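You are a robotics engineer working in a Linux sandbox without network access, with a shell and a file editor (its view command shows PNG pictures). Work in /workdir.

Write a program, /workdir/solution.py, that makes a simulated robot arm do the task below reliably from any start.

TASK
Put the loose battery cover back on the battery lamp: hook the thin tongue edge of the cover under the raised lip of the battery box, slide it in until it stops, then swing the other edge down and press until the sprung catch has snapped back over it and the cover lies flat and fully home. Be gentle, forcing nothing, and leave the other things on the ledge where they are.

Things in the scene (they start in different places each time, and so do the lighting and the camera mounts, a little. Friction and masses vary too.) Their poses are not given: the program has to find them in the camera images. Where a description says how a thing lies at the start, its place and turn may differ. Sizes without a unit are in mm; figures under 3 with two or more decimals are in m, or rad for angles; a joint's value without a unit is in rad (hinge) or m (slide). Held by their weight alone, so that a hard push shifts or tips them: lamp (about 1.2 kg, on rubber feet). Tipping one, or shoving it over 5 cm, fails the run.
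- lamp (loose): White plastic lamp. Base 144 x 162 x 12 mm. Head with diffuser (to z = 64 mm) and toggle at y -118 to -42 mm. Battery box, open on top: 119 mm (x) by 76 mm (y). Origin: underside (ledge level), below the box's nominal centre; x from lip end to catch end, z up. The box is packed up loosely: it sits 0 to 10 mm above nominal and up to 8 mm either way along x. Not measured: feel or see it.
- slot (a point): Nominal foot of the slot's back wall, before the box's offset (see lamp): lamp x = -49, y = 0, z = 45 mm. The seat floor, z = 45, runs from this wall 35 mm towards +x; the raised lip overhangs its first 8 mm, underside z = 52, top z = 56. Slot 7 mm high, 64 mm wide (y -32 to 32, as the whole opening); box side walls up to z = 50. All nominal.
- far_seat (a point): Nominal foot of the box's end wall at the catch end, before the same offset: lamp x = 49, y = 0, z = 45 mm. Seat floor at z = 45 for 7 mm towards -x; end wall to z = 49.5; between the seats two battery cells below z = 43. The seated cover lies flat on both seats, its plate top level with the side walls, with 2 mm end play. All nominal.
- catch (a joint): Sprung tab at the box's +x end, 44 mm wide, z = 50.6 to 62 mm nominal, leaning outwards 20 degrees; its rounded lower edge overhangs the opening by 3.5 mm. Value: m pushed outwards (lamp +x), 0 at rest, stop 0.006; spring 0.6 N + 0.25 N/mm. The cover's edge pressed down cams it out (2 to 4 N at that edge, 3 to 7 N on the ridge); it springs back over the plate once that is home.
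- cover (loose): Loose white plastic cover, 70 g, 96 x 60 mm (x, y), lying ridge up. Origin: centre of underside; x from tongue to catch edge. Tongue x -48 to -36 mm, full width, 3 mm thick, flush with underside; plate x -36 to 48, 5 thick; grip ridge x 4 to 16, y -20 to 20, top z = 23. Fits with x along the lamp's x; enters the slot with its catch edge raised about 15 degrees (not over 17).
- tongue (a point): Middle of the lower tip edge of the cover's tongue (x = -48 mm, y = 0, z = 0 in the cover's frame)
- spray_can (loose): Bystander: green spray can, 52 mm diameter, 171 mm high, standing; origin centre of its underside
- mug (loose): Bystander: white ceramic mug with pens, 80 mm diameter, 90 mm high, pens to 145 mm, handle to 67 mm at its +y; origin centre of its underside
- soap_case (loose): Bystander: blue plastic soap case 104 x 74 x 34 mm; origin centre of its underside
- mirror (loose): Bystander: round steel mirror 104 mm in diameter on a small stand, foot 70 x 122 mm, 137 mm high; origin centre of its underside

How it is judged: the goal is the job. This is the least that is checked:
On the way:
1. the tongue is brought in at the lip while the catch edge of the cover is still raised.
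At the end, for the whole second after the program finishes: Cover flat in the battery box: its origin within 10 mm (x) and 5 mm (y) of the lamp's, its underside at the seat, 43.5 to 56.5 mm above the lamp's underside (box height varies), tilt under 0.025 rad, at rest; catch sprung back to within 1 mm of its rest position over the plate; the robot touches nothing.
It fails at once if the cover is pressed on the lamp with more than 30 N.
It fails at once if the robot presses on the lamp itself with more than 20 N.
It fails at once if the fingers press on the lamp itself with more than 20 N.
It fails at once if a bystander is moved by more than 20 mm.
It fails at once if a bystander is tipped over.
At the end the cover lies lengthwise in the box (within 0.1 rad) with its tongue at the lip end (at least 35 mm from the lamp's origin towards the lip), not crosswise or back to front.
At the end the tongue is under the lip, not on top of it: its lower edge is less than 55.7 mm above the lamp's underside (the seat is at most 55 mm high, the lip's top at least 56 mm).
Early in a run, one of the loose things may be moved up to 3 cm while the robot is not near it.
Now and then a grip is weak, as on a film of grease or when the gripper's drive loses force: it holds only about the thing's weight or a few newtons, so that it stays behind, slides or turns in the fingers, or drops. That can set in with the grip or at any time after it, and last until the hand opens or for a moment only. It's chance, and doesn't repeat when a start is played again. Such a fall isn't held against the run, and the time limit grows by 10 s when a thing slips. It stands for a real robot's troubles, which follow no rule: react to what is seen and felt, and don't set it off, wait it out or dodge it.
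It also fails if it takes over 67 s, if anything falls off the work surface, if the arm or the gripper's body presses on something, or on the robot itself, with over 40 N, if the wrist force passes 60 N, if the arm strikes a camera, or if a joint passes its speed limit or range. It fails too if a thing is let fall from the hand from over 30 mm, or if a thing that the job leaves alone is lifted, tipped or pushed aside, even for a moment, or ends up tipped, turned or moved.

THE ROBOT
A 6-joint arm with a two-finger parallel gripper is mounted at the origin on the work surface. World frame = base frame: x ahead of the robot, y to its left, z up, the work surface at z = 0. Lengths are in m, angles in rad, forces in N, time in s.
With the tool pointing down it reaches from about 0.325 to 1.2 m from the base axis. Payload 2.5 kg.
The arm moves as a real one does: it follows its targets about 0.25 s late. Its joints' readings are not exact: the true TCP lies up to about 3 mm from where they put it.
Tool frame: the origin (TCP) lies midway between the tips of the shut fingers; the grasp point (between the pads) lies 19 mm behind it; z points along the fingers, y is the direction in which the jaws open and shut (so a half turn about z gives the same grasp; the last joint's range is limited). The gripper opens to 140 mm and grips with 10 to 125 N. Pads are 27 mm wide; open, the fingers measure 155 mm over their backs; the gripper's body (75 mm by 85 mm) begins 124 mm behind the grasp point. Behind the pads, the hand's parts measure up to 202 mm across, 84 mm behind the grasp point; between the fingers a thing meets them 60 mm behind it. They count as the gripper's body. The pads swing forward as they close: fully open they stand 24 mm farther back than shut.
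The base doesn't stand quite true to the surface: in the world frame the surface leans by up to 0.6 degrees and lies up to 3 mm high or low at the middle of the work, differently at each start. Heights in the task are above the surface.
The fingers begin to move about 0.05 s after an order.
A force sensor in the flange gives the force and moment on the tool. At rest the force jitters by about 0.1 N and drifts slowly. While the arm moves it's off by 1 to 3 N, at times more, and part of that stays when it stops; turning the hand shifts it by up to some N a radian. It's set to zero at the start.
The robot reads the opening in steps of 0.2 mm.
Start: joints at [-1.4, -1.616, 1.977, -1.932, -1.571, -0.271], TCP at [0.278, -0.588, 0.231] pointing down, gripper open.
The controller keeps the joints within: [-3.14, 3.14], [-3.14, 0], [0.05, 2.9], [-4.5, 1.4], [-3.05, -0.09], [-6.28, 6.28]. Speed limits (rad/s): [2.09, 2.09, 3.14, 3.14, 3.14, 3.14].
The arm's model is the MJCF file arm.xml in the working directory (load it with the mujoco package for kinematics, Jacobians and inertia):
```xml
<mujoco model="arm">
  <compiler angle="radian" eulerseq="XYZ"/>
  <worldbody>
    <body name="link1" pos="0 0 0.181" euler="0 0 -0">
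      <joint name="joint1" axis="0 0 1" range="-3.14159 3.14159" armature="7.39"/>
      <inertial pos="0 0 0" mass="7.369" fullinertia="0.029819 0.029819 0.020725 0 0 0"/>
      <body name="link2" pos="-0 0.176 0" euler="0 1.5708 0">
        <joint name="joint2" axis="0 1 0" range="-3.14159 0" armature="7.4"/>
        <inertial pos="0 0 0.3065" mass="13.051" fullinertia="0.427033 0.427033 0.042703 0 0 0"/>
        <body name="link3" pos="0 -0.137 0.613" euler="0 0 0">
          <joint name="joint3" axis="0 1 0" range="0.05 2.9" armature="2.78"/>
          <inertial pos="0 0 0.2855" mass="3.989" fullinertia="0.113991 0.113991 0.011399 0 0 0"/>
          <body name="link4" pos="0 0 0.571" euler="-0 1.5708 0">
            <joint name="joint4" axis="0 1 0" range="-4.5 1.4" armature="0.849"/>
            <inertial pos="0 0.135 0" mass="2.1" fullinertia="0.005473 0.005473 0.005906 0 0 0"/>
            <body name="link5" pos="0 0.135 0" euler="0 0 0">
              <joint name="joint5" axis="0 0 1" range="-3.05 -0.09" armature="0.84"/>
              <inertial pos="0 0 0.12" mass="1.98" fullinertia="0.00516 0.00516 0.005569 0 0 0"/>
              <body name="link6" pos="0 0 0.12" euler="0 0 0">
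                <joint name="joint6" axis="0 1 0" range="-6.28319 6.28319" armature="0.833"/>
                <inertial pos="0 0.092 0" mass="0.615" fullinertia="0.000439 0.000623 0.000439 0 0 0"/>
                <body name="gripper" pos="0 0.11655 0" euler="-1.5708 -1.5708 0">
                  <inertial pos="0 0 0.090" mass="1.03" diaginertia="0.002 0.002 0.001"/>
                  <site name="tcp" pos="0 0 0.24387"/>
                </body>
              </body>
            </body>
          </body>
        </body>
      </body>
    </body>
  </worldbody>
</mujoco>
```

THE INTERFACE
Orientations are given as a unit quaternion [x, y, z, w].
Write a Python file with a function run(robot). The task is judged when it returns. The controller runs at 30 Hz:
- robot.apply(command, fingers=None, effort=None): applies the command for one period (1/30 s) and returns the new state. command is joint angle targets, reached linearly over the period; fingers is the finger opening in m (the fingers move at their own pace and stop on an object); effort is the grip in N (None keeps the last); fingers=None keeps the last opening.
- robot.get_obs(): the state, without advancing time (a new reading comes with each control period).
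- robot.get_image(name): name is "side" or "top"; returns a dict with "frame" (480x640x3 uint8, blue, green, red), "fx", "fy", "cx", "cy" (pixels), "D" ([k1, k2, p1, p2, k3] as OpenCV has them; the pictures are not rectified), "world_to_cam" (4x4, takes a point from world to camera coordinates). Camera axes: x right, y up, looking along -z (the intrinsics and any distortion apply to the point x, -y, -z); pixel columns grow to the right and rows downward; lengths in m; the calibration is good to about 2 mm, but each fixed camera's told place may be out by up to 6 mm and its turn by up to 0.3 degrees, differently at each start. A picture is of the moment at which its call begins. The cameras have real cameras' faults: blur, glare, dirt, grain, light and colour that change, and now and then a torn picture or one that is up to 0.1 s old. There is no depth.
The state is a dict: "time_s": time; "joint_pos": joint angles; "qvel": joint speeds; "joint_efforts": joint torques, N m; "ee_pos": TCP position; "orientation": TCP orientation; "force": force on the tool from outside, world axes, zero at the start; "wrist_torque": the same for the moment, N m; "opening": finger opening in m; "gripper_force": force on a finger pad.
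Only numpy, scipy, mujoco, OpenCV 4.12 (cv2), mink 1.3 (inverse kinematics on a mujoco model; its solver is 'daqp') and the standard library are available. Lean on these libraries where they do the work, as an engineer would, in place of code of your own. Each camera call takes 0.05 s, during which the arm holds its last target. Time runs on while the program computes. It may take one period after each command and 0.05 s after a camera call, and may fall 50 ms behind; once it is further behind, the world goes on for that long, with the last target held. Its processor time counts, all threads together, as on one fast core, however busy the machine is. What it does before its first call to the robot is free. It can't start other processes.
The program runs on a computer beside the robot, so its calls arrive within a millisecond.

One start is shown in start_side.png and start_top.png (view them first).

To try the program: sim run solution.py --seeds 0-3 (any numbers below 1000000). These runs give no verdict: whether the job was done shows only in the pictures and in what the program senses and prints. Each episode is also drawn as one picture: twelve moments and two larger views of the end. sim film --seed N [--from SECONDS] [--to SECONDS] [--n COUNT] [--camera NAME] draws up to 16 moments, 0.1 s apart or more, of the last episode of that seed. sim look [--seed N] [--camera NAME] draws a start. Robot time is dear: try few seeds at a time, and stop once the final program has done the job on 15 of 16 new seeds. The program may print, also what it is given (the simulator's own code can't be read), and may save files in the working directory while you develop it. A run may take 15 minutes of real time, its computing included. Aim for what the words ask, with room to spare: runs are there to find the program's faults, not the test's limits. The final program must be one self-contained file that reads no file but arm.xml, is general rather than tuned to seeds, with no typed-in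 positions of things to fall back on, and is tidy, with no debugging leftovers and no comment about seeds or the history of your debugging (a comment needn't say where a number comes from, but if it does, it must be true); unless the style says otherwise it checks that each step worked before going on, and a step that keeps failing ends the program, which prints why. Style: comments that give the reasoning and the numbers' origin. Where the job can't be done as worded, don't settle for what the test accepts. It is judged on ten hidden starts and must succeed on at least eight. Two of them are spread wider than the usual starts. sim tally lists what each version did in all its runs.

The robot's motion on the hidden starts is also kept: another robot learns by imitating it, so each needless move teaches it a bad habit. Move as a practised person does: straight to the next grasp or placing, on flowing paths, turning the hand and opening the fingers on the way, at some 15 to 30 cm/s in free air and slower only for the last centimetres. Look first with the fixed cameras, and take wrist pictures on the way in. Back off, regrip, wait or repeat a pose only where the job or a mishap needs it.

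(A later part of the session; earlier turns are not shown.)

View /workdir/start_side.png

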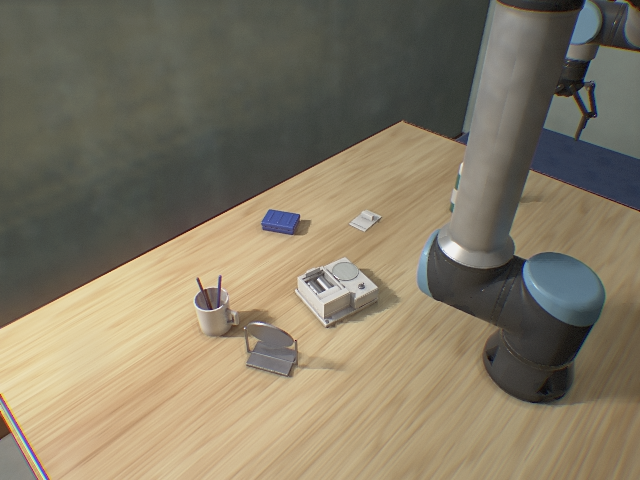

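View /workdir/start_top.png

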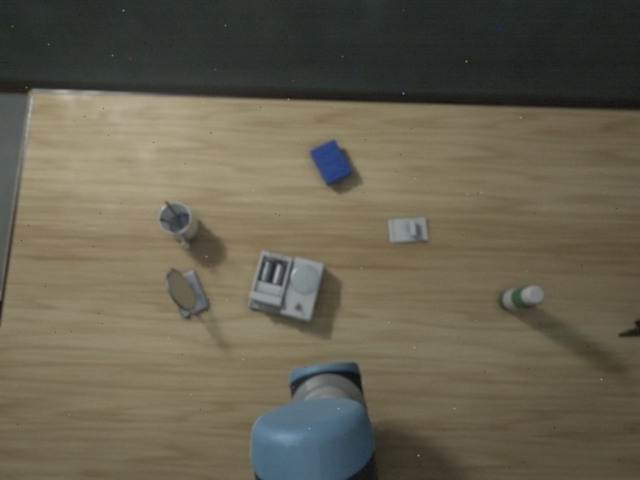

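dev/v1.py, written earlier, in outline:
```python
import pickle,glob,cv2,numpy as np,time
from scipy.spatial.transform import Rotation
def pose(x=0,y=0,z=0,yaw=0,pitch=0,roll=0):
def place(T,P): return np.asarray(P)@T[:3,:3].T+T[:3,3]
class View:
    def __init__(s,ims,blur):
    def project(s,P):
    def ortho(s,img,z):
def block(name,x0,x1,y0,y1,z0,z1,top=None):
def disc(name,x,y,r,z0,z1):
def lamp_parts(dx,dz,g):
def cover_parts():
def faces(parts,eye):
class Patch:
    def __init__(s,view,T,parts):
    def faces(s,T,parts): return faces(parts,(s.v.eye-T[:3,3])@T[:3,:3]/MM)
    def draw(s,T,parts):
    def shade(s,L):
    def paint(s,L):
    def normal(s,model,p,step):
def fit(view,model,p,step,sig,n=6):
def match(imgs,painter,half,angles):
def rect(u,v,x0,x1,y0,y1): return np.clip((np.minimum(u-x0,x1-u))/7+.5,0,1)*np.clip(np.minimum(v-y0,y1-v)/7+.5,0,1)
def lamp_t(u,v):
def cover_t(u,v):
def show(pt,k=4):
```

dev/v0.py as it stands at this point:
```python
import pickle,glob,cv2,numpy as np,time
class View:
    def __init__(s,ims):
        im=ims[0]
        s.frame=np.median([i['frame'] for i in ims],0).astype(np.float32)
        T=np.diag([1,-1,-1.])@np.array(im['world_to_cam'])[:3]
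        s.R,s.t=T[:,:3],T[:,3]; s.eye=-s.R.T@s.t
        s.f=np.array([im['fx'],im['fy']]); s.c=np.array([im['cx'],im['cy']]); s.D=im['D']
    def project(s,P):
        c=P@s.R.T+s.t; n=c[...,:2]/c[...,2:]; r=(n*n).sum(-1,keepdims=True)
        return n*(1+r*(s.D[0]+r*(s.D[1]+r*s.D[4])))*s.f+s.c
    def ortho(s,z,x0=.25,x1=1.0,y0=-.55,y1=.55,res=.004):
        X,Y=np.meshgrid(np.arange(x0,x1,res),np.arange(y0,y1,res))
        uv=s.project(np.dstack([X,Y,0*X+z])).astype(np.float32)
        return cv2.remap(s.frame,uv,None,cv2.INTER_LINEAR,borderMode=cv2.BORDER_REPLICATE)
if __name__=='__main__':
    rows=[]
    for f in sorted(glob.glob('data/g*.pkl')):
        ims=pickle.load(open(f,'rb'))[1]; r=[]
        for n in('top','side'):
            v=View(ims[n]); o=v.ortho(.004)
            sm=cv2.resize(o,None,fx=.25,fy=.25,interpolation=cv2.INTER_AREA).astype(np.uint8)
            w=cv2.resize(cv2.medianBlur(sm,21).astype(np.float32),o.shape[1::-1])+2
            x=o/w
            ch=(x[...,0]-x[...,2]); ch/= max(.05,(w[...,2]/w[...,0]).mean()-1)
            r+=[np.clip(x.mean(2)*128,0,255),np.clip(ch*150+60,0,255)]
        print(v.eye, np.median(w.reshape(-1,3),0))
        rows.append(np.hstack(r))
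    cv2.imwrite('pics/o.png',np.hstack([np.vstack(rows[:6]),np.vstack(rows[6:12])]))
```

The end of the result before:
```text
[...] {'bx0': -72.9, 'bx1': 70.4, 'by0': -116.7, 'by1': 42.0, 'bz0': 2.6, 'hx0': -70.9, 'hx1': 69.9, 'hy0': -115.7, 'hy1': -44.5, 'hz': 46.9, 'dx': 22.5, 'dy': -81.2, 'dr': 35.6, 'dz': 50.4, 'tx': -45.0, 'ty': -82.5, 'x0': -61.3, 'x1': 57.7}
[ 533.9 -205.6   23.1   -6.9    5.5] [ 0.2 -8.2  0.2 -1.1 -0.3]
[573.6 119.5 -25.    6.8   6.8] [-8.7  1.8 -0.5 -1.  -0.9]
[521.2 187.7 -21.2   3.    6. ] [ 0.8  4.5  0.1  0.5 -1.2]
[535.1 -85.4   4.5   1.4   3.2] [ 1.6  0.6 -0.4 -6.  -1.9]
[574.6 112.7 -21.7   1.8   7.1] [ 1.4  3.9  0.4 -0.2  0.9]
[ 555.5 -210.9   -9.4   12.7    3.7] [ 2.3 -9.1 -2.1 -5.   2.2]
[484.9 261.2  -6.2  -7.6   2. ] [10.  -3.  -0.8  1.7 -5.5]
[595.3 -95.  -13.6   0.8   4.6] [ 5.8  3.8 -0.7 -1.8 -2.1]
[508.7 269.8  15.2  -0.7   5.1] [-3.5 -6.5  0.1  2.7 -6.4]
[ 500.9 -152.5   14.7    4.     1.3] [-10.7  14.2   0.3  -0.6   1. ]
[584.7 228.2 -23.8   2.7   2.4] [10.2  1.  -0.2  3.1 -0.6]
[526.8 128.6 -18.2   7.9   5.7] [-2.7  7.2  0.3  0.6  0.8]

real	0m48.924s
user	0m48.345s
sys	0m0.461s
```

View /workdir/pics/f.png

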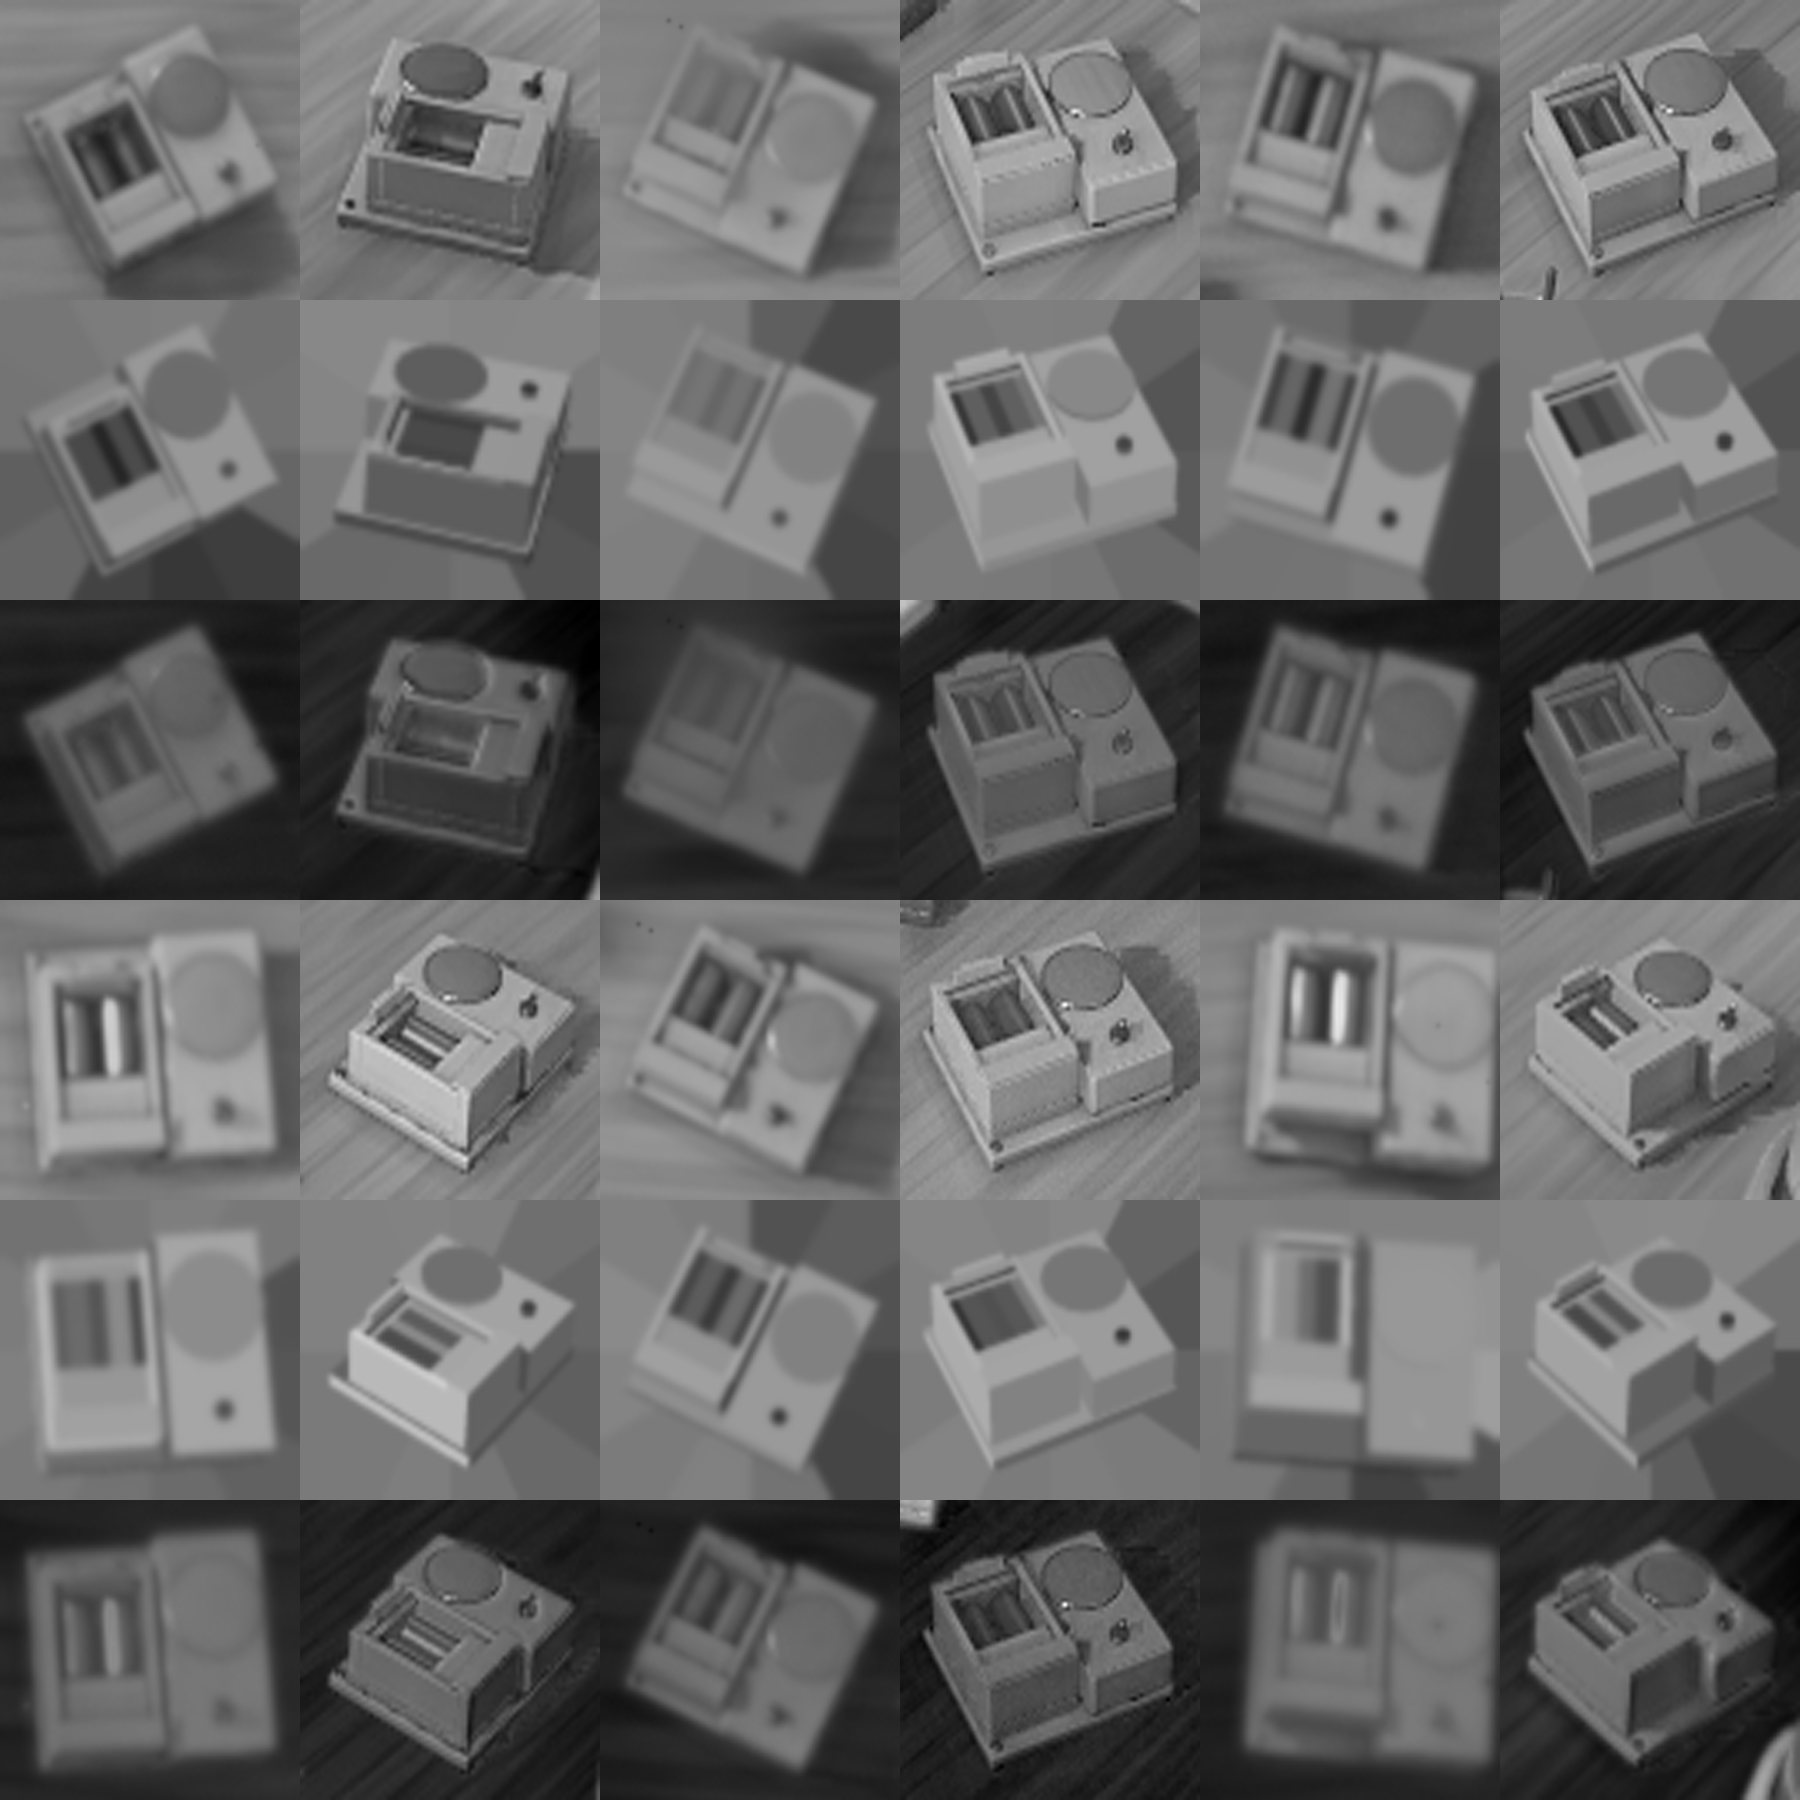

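```bash
cd /workdir; cat > dev/v2.py <<'E'
import sys; sys.path.insert(0,'dev')
from v1 import *
np.set_printoptions(precision=1,suppress=True,linewidth=200)
def lamp_parts(dx,dz):
    b=lambda n,x0,x1,y0,y1,z0,z1,top=None:block(n,x0+dx,x1+dx,y0,y1,z0+dz,z1+dz,top)
    ys=np.linspace(-32,32,9)
    return [block('base',-72,72,-119,42,3,12),
      block('white',-70,70,-117,-44,12,47),
      disc('diff',22,-81,36,47,50), disc('tog',-45,-82,6,47,52),
      b('white',-61,58,-38,38,12-dz,45),
      *[b(f'c{i}',-14,42,ys[i],ys[i+1],45,45) for i in range(8)],
      b('white',-41,58,32,38,45,50),b('wall',-41,58,-38,-32,45,50,'white'),b('end',49,58,-32,32,45,49.5),
      b('white',-61,-41,-38,38,45,56),b('catch',47,52,-22,22,50.6,62)]
def lamp_t(u,v):
    body=rect(u,v,-70,70,-119,41)
    t=1-.7*rect(u,v,-14,42,-32,32)-.25*(np.hypot(u-22,v+80)<35)-.5*(np.hypot(u+45,v+82)<8)
    return (t,rect(u,v,-64,64,-114,36)>.5),(body,rect(u,v,-90,90,-139,61)>.5)
lm=lambda p:(pose(p[0]*MM,p[1]*MM,0,np.radians(p[2])),lamp_parts(p[3],p[4]))
cm=lambda p:(pose(p[0]*MM,p[1]*MM,0,np.radians(p[2])),cover_parts())
if __name__=='__main__':
  det=pickle.load(open('dev/det.pkl','rb')); ims=[]
  for k,V in enumerate(load()):
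    t=time.time()
    o=V['top'].ortho(V['top'].img,.045); ch=[o[...,0].copy(),o[...,1].copy()]
    b,a=match(ch,lamp_t,33,np.radians(np.arange(-180,180,10)))
    c=[]
    for j in range(3):
        i=np.unravel_index(b.argmax(),b.shape); c.append([GX[i]/MM,GY[i]/MM,np.degrees(a[i]),b.max()*100]); b[np.hypot(GX-GX[i],GY-GY[i])<.03]=-1
    print(k,np.array(c).ravel())
    L=c[0][:3] if k!=5 else [560,-195,0]
    p,H,pt=fit(V['top'],lm,[*L,0,5],[1,1,.7,1,1],[9,9,9,5,1],7)
    q,H2,pt2=fit(V['side'],lm,p,[1,1,.7,1,1],[9,9,3,3,3],9)
    print('   lamp',p,q-p,np.sqrt(np.diag(np.linalg.inv(H)))*10,np.sqrt(np.diag(np.linalg.inv(H2)))*10)
    c=[c for c in det[k][1] if c[4]>75][0]
    for fl in(0,180):
        r=[]
        for n in V:
            p,H,pt=fit(V[n],cm,[c[0],c[1],c[2]+fl],[1,1,1.5],[9,9,9],6)
            e=(pt.res**2).sum(1)[pt.near>0]
            r+=[*p,1000*np.mean(e),100*np.mean(np.log(e+1e-3))]; ims.append(cv2.resize(show(pt),(150,450)))
        print('   cover',np.array(r))
  cv2.imwrite('pics/f.png',np.vstack([np.hstack(ims[i:i+12]) for i in range(0,48,12)]))
E
export OMP_NUM_THREADS=1 OPENBLAS_NUM_THREADS=1; time python dev/v2.py
```

View /workdir/pics/f.png

```text
0 [ 535.  -210.    20.    86.2  545.  -240.    30.    55.   685.     5.    80.    54.7]
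   lamp [ 533.7 -205.8   23.1   -5.     5.9] [-0.5 -8.3  0.6 -0.7  2.4] [ 3.6  2.8  2.4  5.5 11.8] [5.8 5.9 3.9 7.3 7.1]
   cover [ 597.1  252.6  143.8   15.2 -524.9  598.   242.8  144.5   28.9 -474.3]
   cover [ 597.4  252.8  323.2   19.  -514.7  599.2  242.4  324.3   54.9 -403.1]
1 [ 580.   120.   -30.    73.5  435.  -390.  -130.    52.9  260.     5.  -150.    49.6]
   lamp [574.1 120.5 -25.1   7.3   4.4] [-8.8  2.2 -0.2 -1.9  2.4] [ 3.9  2.9  2.2  7.1 21. ] [ 5.7  4.1  3.3 13.7 11.5]
   cover [ 579.5 -169.9    6.     3.8 -575.7  567.9 -161.4    6.7    5.  -567.1]
   cover [ 580.1 -170.   185.8    5.1 -569.4  570.2 -161.4  185.6   21.9 -520.1]
2 [520.  190.  -20.   78.7 425.  380.  160.   58.7 265.  -10.  170.   54.6]
   lamp [520.7 188.3 -20.9   3.6   3.8] [ 0.3  4.2 -0.   0.7  1.2] [ 3.2  2.5  1.9  5.3 16.8] [4.3 3.1 2.5 9.5 9.3]
   cover [ 637.6 -103.4  120.8   16.5 -521.3  638.1  -96.8  120.7   11.9 -535.9]
   cover [ 637.2 -103.   300.7   16.8 -521.9  637.3  -95.5  300.2   10.6 -533.8]
3 [ 535.   -85.     0.    72.6  485.   455.  -160.    56.9  465.  -385.  -120.    49.3]
   lamp [534.5 -85.    4.4  -5.4   5.1] [ 1.2  0.7 -0.3  0.2 -2. ] [ 3.4  2.4  2.   5.6 26.1] [5.8 4.2 3.4 8.1 6.6]
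   cover [ 593.9   85.2   13.8    7.3 -570.3  593.8   87.3   13.4   10.8 -529.4]
   cover [ 594.5   85.4  193.8   10.2 -566.3  595.7   86.2  192.4   43.  -477.5]
4 [ 575.   115.   -20.    78.5  470.  -460.   150.    55.9  820.    30.  -170.    50.1]
   lamp [574.6 113.4 -21.7   2.4   4.7] [0.5 3.4 0.5 0.  3.4] [ 3.8  2.8  2.2  6.8 21.6] [ 4.6  3.6  2.7 11.9  9.9]
   cover [ 644.2 -165.5   43.1   15.5 -534.9  646.2 -158.1   43.4   17.2 -530.6]
   cover [ 644.6 -165.4  222.9   17.1 -534.9  646.1 -157.8  223.1   26.  -508.5]
5 [ 570.  -225.   -20.    57.9  735.     5.   120.    56.1  670.   425.   140.    55.8]
   lamp [ 557.4 -198.5   -1.2    7.3    5.6] [ -1.3 -11.7  -6.3   0.1   3.1] [12.2  6.8  6.2 17.2 33.1] [ 8.7  8.5  5.8 13.5 11.6]
   cover [ 569.   189.7   40.6   26.1 -507.9  570.1  190.1   41.3   36.8 -486. ]
   cover [ 568.1  188.8  220.4   18.7 -523.9  570.1  190.   220.6   21.2 -539.1]
6 [ 475.   260.     0.    80.9  770.    65.   -80.    48.5  795.    25.  -120.    48.3]
   lamp [484.1 261.8  -5.8  -6.7   3.7] [ 9.1 -2.2 -0.8  0.6 -4.9] [ 4.2  2.8  2.4  5.3 20.7] [4.2 3.1 2.4 7.2 6.9]
   cover [ 576.6 -138.3  158.8   22.9 -514.5  582.  -138.6  158.1    6.5 -553.7]
   cover [ 576.5 -138.2  338.9   11.9 -530.   581.2 -138.1  338.9   12.6 -533.2]
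7 [ 595.   -95.   -10.    82.   625.   425.   160.    54.5  265.   -10.  -180.    50.4]
   lamp [595.3 -94.9 -13.7   0.5   5. ] [ 3.7  4.5  0.  -1.4 -0.3] [ 3.6  1.8  1.8  9.6 29.4] [ 5.8  4.4  3.3 10.6  8.2]
   cover [ 594.4  138.8  147.8   15.8 -535.1  600.3  141.4  147.2   15.3 -506.4]
   cover [ 594.1  138.9  327.5   14.8 -540.3  598.1  142.8  327.2    9.4 -539.2]
8 [ 500.   265.    20.    63.   645.   485.   -80.    49.3  965.  -425.  -170.    48.8]
   lamp [507.5 269.9  15.8  -6.2   4.5] [-2.8 -5.8 -0.6  6.6 -3.7] [ 5.1  3.3  2.9  8.2 29.4] [6.4 5.6 4.3 9.3 9.2]
   cover [ 535.2 -261.5  112.8   24.1 -487.6  534.7 -268.1  113.2   12.3 -520.3]
   cover [ 535.  -261.2  292.6   30.3 -473.6  533.6 -265.4  292.6   11.4 -524.2]
9 [ 505.  -150.    10.    80.   445.  -395.  -100.    55.1  265.   -10.   160.    51. ]
   lamp [ 500.8 -152.1   14.5    2.3    5.1] [-9.1 12.3  0.  -1.3  1.2] [ 4.   2.6  2.3  6.1 26.1] [7.6 5.4 4.6 9.7 8. ]
   cover [ 652.9   92.7   43.4   11.8 -575.3  642.   103.3   45.6   34.6 -444.3]
   cover [ 652.1   91.6  222.9    8.8 -583.8  639.1  106.2  224.8   20.5 -510.8]
10 [ 590.   225.   -30.    73.5  435.  -425.   -70.    50.4  695.    -5.   130.    47.3]
   lamp [584.6 228.7 -23.5   2.8   3.5] [ 9.   0.3 -0.   2.3 -0.3] [ 4.   3.2  2.2  7.  16.5] [ 3.5  3.2  2.5 10.8 10. ]
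   cover [ 585.7 -192.1  163.2    1.6 -617.4  598.4 -189.2  162.7    5.7 -569. ]
   cover [ 585.7 -192.2  343.4    2.5 -607.2  597.7 -188.4  343.7   22.6 -521.7]
11 [ 530.   130.   -20.    80.8  465.  -430.   -70.    52.4  405.   435.   -70.    50.9]
   lamp [526.8 129.5 -18.2   8.1   3.8] [-3.3  6.7  0.3  0.7  2.9] [ 3.5  2.5  2.1  5.6 18.1] [4.3 3.6 2.5 8.2 8.3]
   cover [ 478.4 -262.1   61.9   14.5 -522.7  476.5 -251.7   63.2   17.3 -511.4]
   cover [ 478.  -262.8  241.8   16.7 -517.1  477.  -250.4  242.3    7.1 -539.4]

real	0m18.905s
user	0m18.559s
sys	0m0.208s
```

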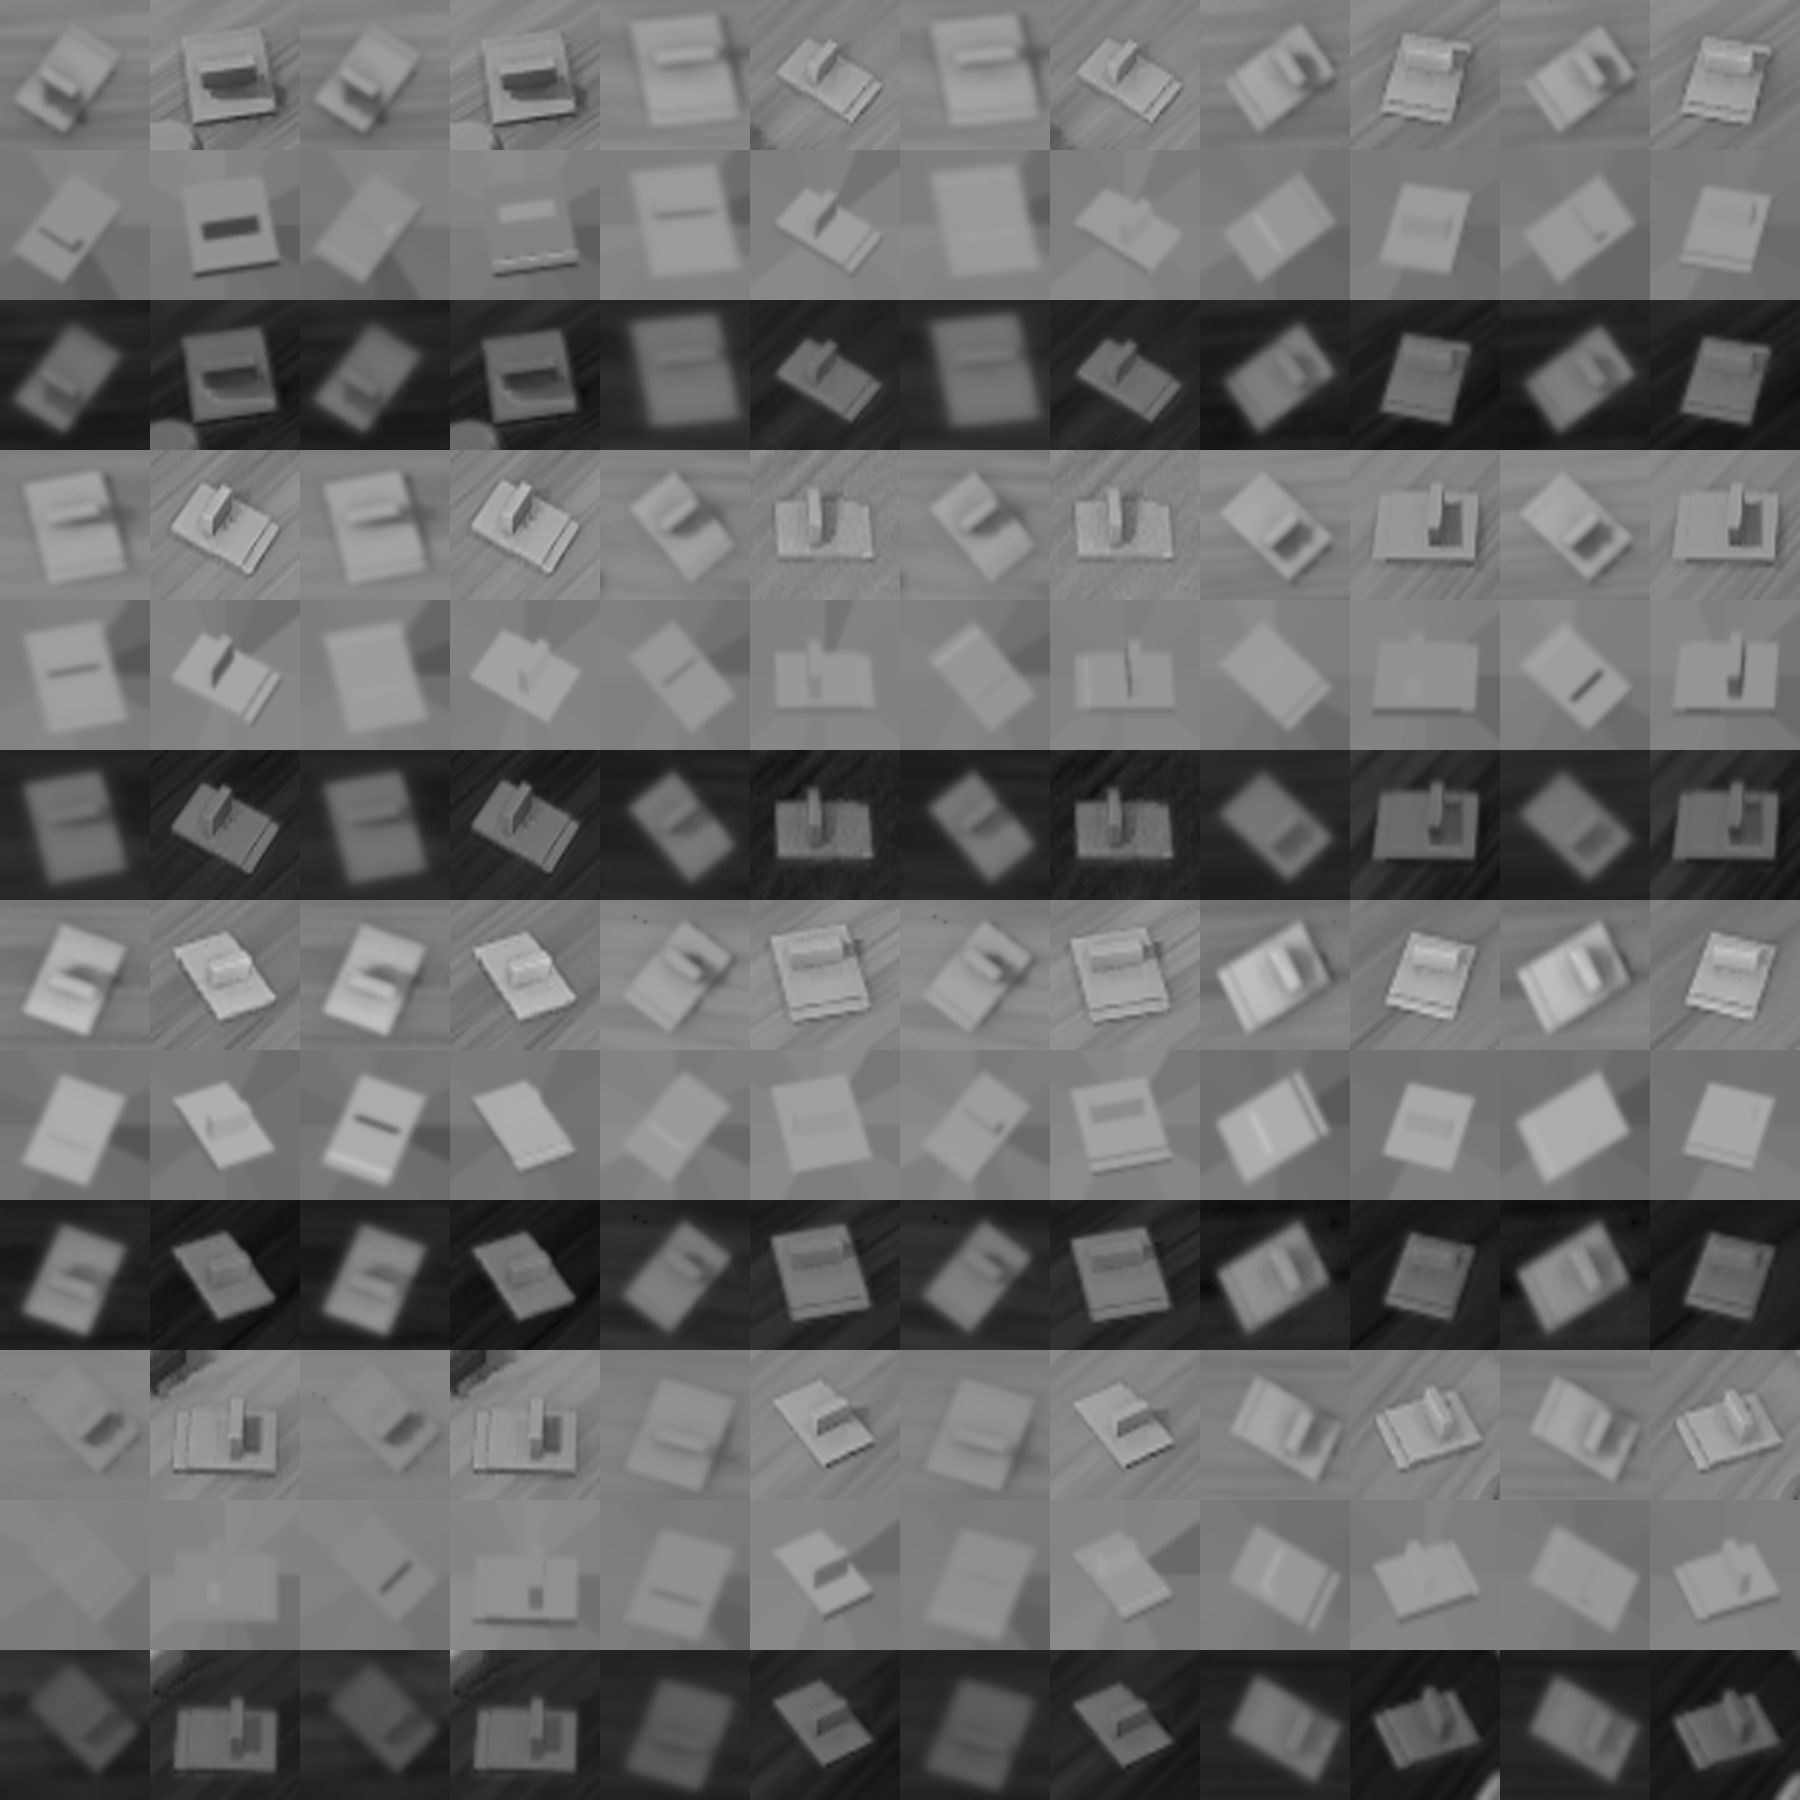

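```bash
cd /workdir; cat > dev/p1_vision.py <<'E'
import time

import cv2
import mink
import mujoco
import numpy as np
from scipy.optimize import least_squares
from scipy.spatial.transform import Rotation

cv2.setNumThreads(1)
MM = 1e-3
DEG = np.pi / 180


def pose(x=0.0, y=0.0, z=0.0, yaw=0.0, pitch=0.0, roll=0.0):
    """4x4 pose. Positive pitch raises the +x end, positive roll raises the +y side."""
    T = np.eye(4)
    T[:3, :3] = Rotation.from_euler("ZYX", [yaw, -pitch, roll]).as_matrix()
    T[:3, 3] = x, y, z
    return T


def place(T, points):
    return np.asarray(points) @ T[:3, :3].T + T[:3, 3]


def wrap(angle):
    return (angle + np.pi) % (2 * np.pi) - np.pi


def block(name, x, y, z, top=None, loose=False):
    outline = np.array([[x[0], y[0]], [x[1], y[0]], [x[1], y[1]], [x[0], y[1]]])
    return name, top or name, outline * MM, np.array(z) * MM, loose


def disc(name, x, y, radius, z):
    a = np.arange(16) * np.pi / 8
    outline = np.c_[x + radius * np.cos(a), y + radius * np.sin(a)]
    return name, name + " top", outline * MM, np.array(z) * MM, False


LAMP = [
    block("base", (-72, 72), (-119, 42), (3, 12)),
    block("white", (-70, 70), (-117, -44), (12, 47)),
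    disc("diffuser", 22, -81, 36, (47, 50)),
    disc("toggle", -45, -82, 6, (47, 52)),
    block("white", (-61, 58), (-38, 38), (12, 45), loose=True),
    *[block(f"cells {y}", (-14, 42), (y, y + 8), (45, 45), loose=True) for y in range(-32, 32, 8)],
    block("white", (-41, 58), (32, 38), (45, 50), loose=True),
    block("wall", (-41, 58), (-38, -32), (45, 50), "white", loose=True),
    block("end wall", (49, 58), (-32, 32), (45, 49.5), loose=True),
    block("white", (-61, -41), (-38, 38), (45, 56), loose=True),
    block("catch", (47, 52), (-22, 22), (50.6, 62), loose=True),
]
COVER = [
    block("plate", (-48, -38), (-30, 30), (0, 3)),
    block("plate", (-38, -36), (-30, 30), (0, 3), "step"),
    block("plate", (-36, 48), (-30, 30), (0, 5)),
    block("plate", (-5, 4), (-24, 24), (5, 5), "shade a"),
    block("plate", (16, 28), (-24, 24), (5, 5), "shade b"),
    block("ridge", (4, 16), (-20, 20), (5, 23), "plate"),
]


def visible_faces(solid, eye):
    """Faces of a solid that are turned to the eye, far ones first: (colour name, corners, loose)."""
    low = np.array([[*part[2].min(0), part[3][0]] for part in solid])
    high = np.array([[*part[2].max(0), part[3][1]] for part in solid])
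    apart = high[:, None] <= low[None] + 1e-9
    behind = ((apart & (eye > high)[:, None]) | (apart.transpose(1, 0, 2) & (eye < low)[:, None])).any(2)
    behind &= ~behind.T
    left, faces = list(range(len(solid))), []
    while left:
        name, top, outline, (z0, z1), loose = solid[left.pop(np.argmin(behind[np.ix_(left, left)].sum(0)))]
        for i, (a, b) in enumerate(zip(outline, np.roll(outline, -1, 0))):
            if z1 > z0 and (eye[0] - a[0]) * (b[1] - a[1]) > (eye[1] - a[1]) * (b[0] - a[0]):
                corners = np.array([[*a, z0], [*b, z0], [*b, z1], [*a, z1]])
                faces.append(((name, i if len(outline) == 4 else 0), corners, loose))
        faces.append((top, np.c_[outline, np.full(len(outline), z1)], loose))
    return faces


CELL = 5 * MM
GRID_X, GRID_Y = np.meshgrid(np.arange(0.25, 1.0, CELL), np.arange(-0.55, 0.55, CELL))
BLUR = {"top": 1.2, "side": 0.6}


class View:
    def __init__(self, name, shots):
        self.name = name
        shot = shots[0]
        T = np.diag([1.0, -1.0, -1.0]) @ np.asarray(shot["world_to_cam"])[:3]
        self.R, self.t = T[:, :3], T[:, 3]
        self.eye = -self.R.T @ self.t
        self.focal = np.array([shot["fx"], shot["fy"]])
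        self.centre = np.array([shot["cx"], shot["cy"]])
        self.D = np.asarray(shot["D"], float)
        frames = [s["frame"] for s in shots]
        frame = frames[0] if len(frames) == 1 else np.maximum(
            np.minimum(*frames[:2]), np.minimum(np.maximum(*frames[:2]), frames[2]))
        small = cv2.medianBlur(cv2.resize(frame, None, fx=1 / 8, fy=1 / 8, interpolation=cv2.INTER_AREA), 21)
        wood = cv2.resize(small.astype(np.float32) + 2, frame.shape[1::-1])
        self.bright, self.white, self.red = cv2.split(cv2.transform(
            frame / wood, np.float32([[1 / 3, 1 / 3, 1 / 3], [2, 0, -2], [0, 0, 1]])))
        self.clear = np.ones(frame.shape[:2], np.uint8)

    def project(self, points):
        c = points @ self.R.T + self.t
        n = c[..., :2] / c[..., 2:]
        r2 = (n * n).sum(-1, keepdims=True)
        return n * (1 + r2 * (self.D[0] + r2 * (self.D[1] + r2 * self.D[4]))) * self.focal + self.centre

    def sample(self, image, points):
        uv = self.project(points).astype(np.float32)
        return cv2.remap(image, uv, None, cv2.INTER_LINEAR, borderMode=cv2.BORDER_REPLICATE)

    def plan(self, image, z):
        return self.sample(image, np.dstack([GRID_X, GRID_Y, np.full_like(GRID_X, z)]))


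class Patch:
    FINE, SECTORS = 3, 12

    def __init__(self, view, solid, T, margin):
        self.view = view
        faces = visible_faces(solid, (view.eye - T[:3, 3]) @ T[:3, :3])
        names = {}
        self.labels = [names.setdefault(f[0], len(names) + self.SECTORS) for f in faces]
        self.count = len(names) + self.SECTORS
        self.ends = np.cumsum([0] + [len(f[1]) for f in faces])
        self.corners = np.vstack([f[1] for f in faces])
        loose = np.concatenate([np.full(len(f[1]), f[2]) for f in faces])
        self.loose = np.c_[loose, loose, loose & (self.corners[:, 2] > 20 * MM)]
        uv = view.project(place(T, self.corners))
        self.origin = np.floor(uv.min(0) - margin).astype(int)
        self.w, self.h = np.ceil(uv.max(0) + margin).astype(int) - self.origin
        at = np.ix_(np.clip(self.origin[1] + np.arange(self.h), 0, view.clear.shape[0] - 1),
                    np.clip(self.origin[0] + np.arange(self.w), 0, view.clear.shape[1] - 1))
        self.data = np.c_[view.bright[at].ravel(), view.white[at].ravel()]
        self.clear = view.clear[at].ravel()
        y, x = np.mgrid[:self.h * self.FINE, :self.w * self.FINE]
        self.pixel = (y // self.FINE * self.w + x // self.FINE).ravel() * self.count
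        turn = np.arctan2(y - y.mean(), x - x.mean()) / (2 * np.pi)
        self.ground = (np.floor(turn * self.SECTORS) % self.SECTORS).astype(np.uint8)

    def draw(self, T, offset=0.0):
        uv = self.view.project(place(T, self.corners + self.loose * offset))
        uv = np.round(((uv - self.origin + 0.5) * self.FINE - 0.5) * 16).astype(np.int32)
        labels = self.ground.copy()
        for label, a, b in zip(self.labels, self.ends, self.ends[1:]):
            cv2.fillConvexPoly(labels, uv[a:b], label, shift=4)
        return labels

    def colour(self, labels):
        share = np.bincount(self.pixel + labels.ravel(), minlength=self.w * self.h * self.count)
        share = share.astype(np.float32).reshape(self.h, self.w, -1) / self.FINE ** 2
        inside = (share[..., :self.SECTORS].sum(2) < 0.5).astype(np.uint8)
        near = cv2.dilate(inside, cv2.getStructuringElement(cv2.MORPH_ELLIPSE, (9, 9))).ravel()
        self.used = np.flatnonzero(near & self.clear)
        self.seen = len(self.used) / max(near.sum(), 1)
        if len(self.used) < 150:
            return False
        self.A = cv2.GaussianBlur(share, (0, 0), BLUR[self.view.name]).reshape(-1, self.count)[self.used]
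        data = self.data[self.used]
        mean, self.weight = data.mean(0), np.ones(len(data), np.float32)
        for _ in range(2):
            colours = self.solve(data - mean)
            self.rest = data - mean - self.A @ colours
            error = (self.rest ** 2).sum(1)
            self.noise = 3 * np.median(error) + 1e-4
            self.weight = 1 / (1 + error / self.noise)
        self.table = np.zeros((1, 256, 2), np.float32)
        self.table[0, :self.count] = colours
        self.explained = 1 - error.sum() / ((data - mean) ** 2).sum()
        return True

    def solve(self, values):
        B = self.A.T * self.weight
        return np.linalg.solve(B @ self.A + 0.3 * np.eye(self.count, dtype=np.float32), B @ values)

    def paint(self, labels):
        image = cv2.resize(cv2.LUT(cv2.merge([labels, labels]), self.table), (self.w, self.h),
                           interpolation=cv2.INTER_AREA)
        return cv2.GaussianBlur(image, (0, 0), BLUR[self.view.name]).reshape(-1, 2)[self.used]


class Fit:
    def __init__(self, p, sigma, patch):
        self.p, self.sigma, self.explained, self.seen = p, sigma, patch.explained, patch.seen


def fit(view, solid, model, start, unit, spread, strides=(4, 4, 3, 2, 1.5, 1, 1)):
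    unit, prior = np.asarray(unit), np.diag(1 / np.asarray(spread, float) ** 2)
    patch = Patch(view, solid, model(start)[0], 5 + 2 * strides[0])
    d = np.zeros(len(unit))
    for stride in strides:
        yield
        if not patch.colour(patch.draw(*model(start + d * unit))):
            return None
        slopes = []
        for step in np.eye(len(unit)) * stride:
            yield
            ahead, back = (patch.paint(patch.draw(*model(start + (d + s) * unit))) for s in (step, -step))
            slopes.append((ahead - back) / (2 * stride))
        J = np.stack(slopes, -1).reshape(len(patch.used), -1)
        J = (J - patch.A @ patch.solve(J)).reshape(-1, len(unit))
        W = J.T * np.repeat(patch.weight, 2) / (10 * patch.noise)
        H = W @ J + prior
        d = d + np.linalg.solve(H, W @ patch.rest.ravel() - prior @ d) * (1.5 if stride > 1 else 1)
    return Fit(start + d * unit, np.sqrt(np.diag(np.linalg.inv(H))) * unit, patch)


def lamp_model(p):
    return pose(p[0], p[1], 0, p[2]), np.array([p[3], 0, p[4]])


def cover_model(p):
    return pose(p[0], p[1], 0, p[2]), 0.0


def soft_box(u, v, x, y):
    ramp = lambda s, ends: np.clip(np.minimum(s - ends[0], ends[1] - s) / 7 + 0.5, 0, 1)
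    return ramp(u, x) * ramp(v, y)


def correlate(plan, pattern, radius, angles):
    n = round(radius * MM / CELL)
    y, x = np.mgrid[-n:n + 1, -n:n + 1] * CELL / MM
    window = (np.hypot(x, y) <= radius).astype(np.float32)
    window /= window.sum()
    spread = np.sqrt(np.abs(cv2.filter2D(plan * plan, -1, window) - cv2.filter2D(plan, -1, window) ** 2) + 0.03 ** 2)
    scores = []
    for a in angles:
        yield
        t = pattern(x * np.cos(a) + y * np.sin(a), y * np.cos(a) - x * np.sin(a))
        t -= (t * window).sum()
        scores.append(cv2.filter2D(plan, -1, np.float32(t * window / np.sqrt((t * t * window).sum()))) / spread)
    return np.array(scores)


def peak(scores, angles):
    k, i, j = np.unravel_index(scores.argmax(), scores.shape)
    return np.array([GRID_X[i, j], GRID_Y[i, j], angles[k]]), scores[k, i, j]


def spot_lamp(views):
    top = views["top"]
    angles = np.arange(0, 180, 6) * DEG
    outline = yield from correlate(top.plan(top.white, 0.04), lambda u, v: soft_box(u, v, (-71, 71), (-80, 80)), 115, angles)
    middle, score = peak(outline, angles)
    u, v = np.meshgrid(np.arange(-60, 61, 4.0), np.arange(-112, 37, 4.0))
    pattern = -soft_box(u, v, (-14, 42), (-32, 32)) - 0.4 * (np.hypot(u - 22, v + 81) < 36)
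    points = np.dstack([u, v + 39, np.full_like(u, 48)]) * MM
    votes = np.zeros(4)
    for view in views.values():
        dark = cv2.morphologyEx(view.bright, cv2.MORPH_OPEN, np.ones((5, 5), np.uint8))
        for k in range(4):
            seen = view.sample(dark, place(pose(*middle[:2], 0, middle[2] + k * np.pi / 2), points))
            votes[k] += np.corrcoef(seen.ravel(), pattern.ravel())[0, 1]
    yaw = wrap(middle[2] + votes.argmax() * np.pi / 2)
    print('  lamp',score,votes*100)
    return np.array([*place(pose(*middle[:2], 0, yaw), [0, 39 * MM, 0])[:2], yaw, 0, 5 * MM]), score


def spot_cover(views):
    angles = np.arange(0, 180, 12) * DEG
    total = 0
    for view in views.values():
        s = yield from correlate(view.plan(view.white, 0.004), lambda u, v: soft_box(u, v, (-48, 48), (-30, 30)), 70, angles)
        s = s * (cv2.blur(view.plan(view.red, 0.004), (9, 9)) > 0.65)
        total = total + s / 2
    return peak(total, angles)


def ridge_evidence(view, T):
    def level(x, z, half):
        line = np.c_[np.full(9, x), np.linspace(-half, half, 9), np.full(9, z)] * MM
        return view.sample(view.bright, place(T, line)[None]).mean()
    ridge = level(10, 23, 14) - (level(0, 23, 14) + level(20, 23, 14)) / 2
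    step = (level(-42, 4, 22) + level(-31, 5, 22)) / 2 - level(-36.5, 4, 22)
    return np.array([ridge, step])


def finish(job):
    while True:
        try:
            next(job)
        except StopIteration as end:
            return end.value
E
cat > dev/t1.py <<'E'
import sys,pickle,glob; sys.path.insert(0,'dev')
from p1_vision import *
np.set_printoptions(precision=1,suppress=True,linewidth=200)
U=np.array([MM,MM,DEG,MM,MM])
for k,f in enumerate(sorted(glob.glob('data/g*.pkl'))):
    ims=pickle.load(open(f,'rb'))[1]; t=[time.time()]
    V={n:View(n,ims[n][:3]) for n in ims}; t+=[time.time()]
    L,s=finish(spot_lamp(V)); t+=[time.time()]
    C,sc=finish(spot_cover(V)); t+=[time.time()]
    a=finish(fit(V['top'],LAMP,lamp_model,L,U*[1,1,.7,1,1],[9,9,9,5,1]))
    b=finish(fit(V['side'],LAMP,lamp_model,a.p,U*[1,1,.7,1,1],[9,9,3,2,3])); t+=[time.time()]
    print(k,L/U,a.p/U,(b.p-a.p)/U,np.r_[a.explained,b.explained,sc]*100)
    ev=[];r=[]
    for n in V:
        fs=[finish(fit(V[n],COVER,cover_model,C+[0,0,fl],U[:3]*[1,1,1.5],[9,9,9],(4,3,2,1,1))) for fl in (0,np.pi)]
        ev+=[*(ridge_evidence(V[n],cover_model(fs[0].p)[0])-ridge_evidence(V[n],cover_model(fs[1].p)[0])),np.log((1-fs[1].explained)/(1-fs[0].explained))/10]; r+=[*fs[0].p/U[:3],fs[0].explained*100]
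    t+=[time.time()]
    print('   ',np.array(r),np.array(ev)*100,np.diff(t)*1000)
E
export OMP_NUM_THREADS=1 OPENBLAS_NUM_THREADS=1; python dev/t1.py
```

```text
  lamp 0.92077065 [140.2 -20.  -30.  -13.1]
0 [ 529.1 -204.4   24.     0.     5. ] [ 533.1 -205.8   23.1   -6.2    6.1] [-0.2 -8.2  0.6 -0.2  2.5] [93.1 85.1 84.7]
    [597.5 252.1 143.6  94.  598.  242.6 144.5  85.4] [27.2  9.9  7.6 29.1  7.2  8.3] [ 27.1  65.   65.4 156.6  64.4]
  lamp 0.91933864 [-60.4   5.9 114.1 -13.9]
1 [570.9 120.6 -24.    0.    5. ] [573.8 120.6 -24.9   7.7   4. ] [-9.7  3.2 -0.2 -0.9  2.8] [92.5 80.2 86.8]
    [ 579.6 -169.9    6.    96.9  568.  -161.4    6.7   96.1] [18.1  3.8 -0.4 31.7 21.3 13.4] [ 12.6  71.9  76.2 204.   59.5]
  lamp 0.9391868 [-79.   -4.6 112.8  -9.2]
2 [517.1 192.1 -18.    0.    5. ] [520.5 188.3 -20.9   3.8   4. ] [ 0.6  4.1 -0.1  0.5  1. ] [92.6 83.1 93.1]
    [ 637.6 -103.2  121.    91.2  638.1  -96.6  120.8   93.7] [-27.8  -8.1  -4.4  -7.5 -14.8  -3.3] [  8.6  68.4  70.  186.3  90.9]
  lamp 0.9206658 [121.7  -7.3 -43.  -30.4]
3 [530.9 -81.2   6.    0.    5. ] [534.4 -84.8   4.4  -5.6   5.1] [ 1.2  0.1 -0.2  0.7 -2.2] [89.7 85.  94.1]
    [593.9  85.1  13.8  95.1 593.6  87.9  13.4  94.9] [14.6  2.8 -1.3 41.2 22.5 15.8] [  9.6  76.7  85.6 247.8 105.8]
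  lamp 0.90951157 [-74.2   5.4  97.   -3.3]
4 [567.1 117.1 -18.    0.    5. ] [574.  113.1 -21.6   2.9   4. ] [ 1.1  3.6  0.4 -0.2  3.8] [91.1 79.  90.3]
    [ 644.  -165.4   43.2   93.1  646.  -158.1   43.3   91.6] [39.3  2.6  0.8 41.1  1.4  6.8] [ 13.8 106.4 102.1 260.9  93. ]
  lamp 0.91840506 [-54.2 -33.7  62.9  13.6]
5 [ 558.1 -221.9  -12.     0.     5. ] [ 555.  -223.   -10.6    9.4    5.2] [ 1.1  3.  -0.5 -1.3  1.9] [87.  85.1 91.6]
    [568.9 189.5  40.4  82.  570.2 190.1  41.3  74.4] [-33.4  -7.3 -11.8 -20.  -14.5 -12.3] [ 11.1 105.7 105.4 252.1 116. ]
  lamp 0.91614836 [-74.7 -28.6 137.4 -12.7]
6 [479.1 258.8  -6.    0.    5. ] [484.1 261.7  -5.9  -6.6   3.8] [ 9.4 -2.4 -0.8  0.7 -5.6] [89.8 79.2 95.6]
    [ 576.7 -138.3  158.7   92.5  581.8 -138.3  158.4   97.6] [40.9  2.  -3.5  5.7  2.2  6.6] [ 10.4  91.6  81.7 169.3  60.7]
  lamp 0.9126944 [-61.9 -15.9 120.1 -27.8]
7 [588.1 -91.9 -12.    0.    5. ] [595.3 -94.8 -13.8   0.7   4.8] [ 3.8  4.8  0.1 -2.   0.2] [94.2 88.4 93. ]
    [594.4 139.1 147.8  89.2 600.9 141.1 147.2  92. ] [-22.4  -7.5  -7.4 -20.3 -15.4  -4.6] [  8.2  68.   78.7 176.5  82.8]
  lamp 0.9076005 [102.9  43.4 -49.9 -66. ]
8 [502.9 267.1  18.    0.    5. ] [507.7 270.1  15.4  -0.6   4.2] [-3.3 -5.9 -0.3  1.6 -3.2] [81.6 67.3 94. ]
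    [ 534.9 -261.8  112.7   91.5  534.6 -268.4  113.2   93.4] [-37.1  -6.2  -0.2  -1.4 -14.2  -1.4] [ 13.8  95.7  80.3 278.3  65. ]
  lamp 0.9230913 [131.  -13.5 -49.1 -34.5]
9 [ 497.9 -152.9   18.     0.     5. ] [ 500.6 -152.    14.4    0.8    5.6] [-9.8 13.2  0.2  0.2  1.4] [90.1 78.3 74.4]
    [652.9  92.6  42.7  76.8 641.5 103.4  45.4  73.9] [-20.4  -6.7 -10.5 -21.2 -22.   -9.5] [  9.6  92.8  97.9 233.5  92.1]
  lamp 0.91217893 [-68.2 -25.5 102.9   9.2]
10 [585.9 230.6 -24.    0.    5. ] [584.4 228.9 -23.3   2.    3.7] [ 9.6  0.3 -0.2  1.9  0.6] [92.2 85.  87.7]
    [ 586.1 -191.9  163.4   96.7  598.4 -188.8  162.5   95.4] [12.8  1.4  5.9 23.6  3.7 12.7] [ 10.8 100.1  99.  249.7  79.1]
  lamp 0.9394018 [-62.   -5.9 125.4 -15.6]
11 [527.1 132.1 -18.    0.    5. ] [526.5 129.2 -18.1   8.4   4.3] [-3.2  7.   0.2  0.4  2.9] [92.5 85.5 89.6]
    [ 477.9 -262.7   62.    90.   476.3 -251.7   63.2   88.4] [-29.6  -3.8  -2.  -23.4  -7.8  -8.9] [  9.6  94.4 110.7 263.7 108. ]
```

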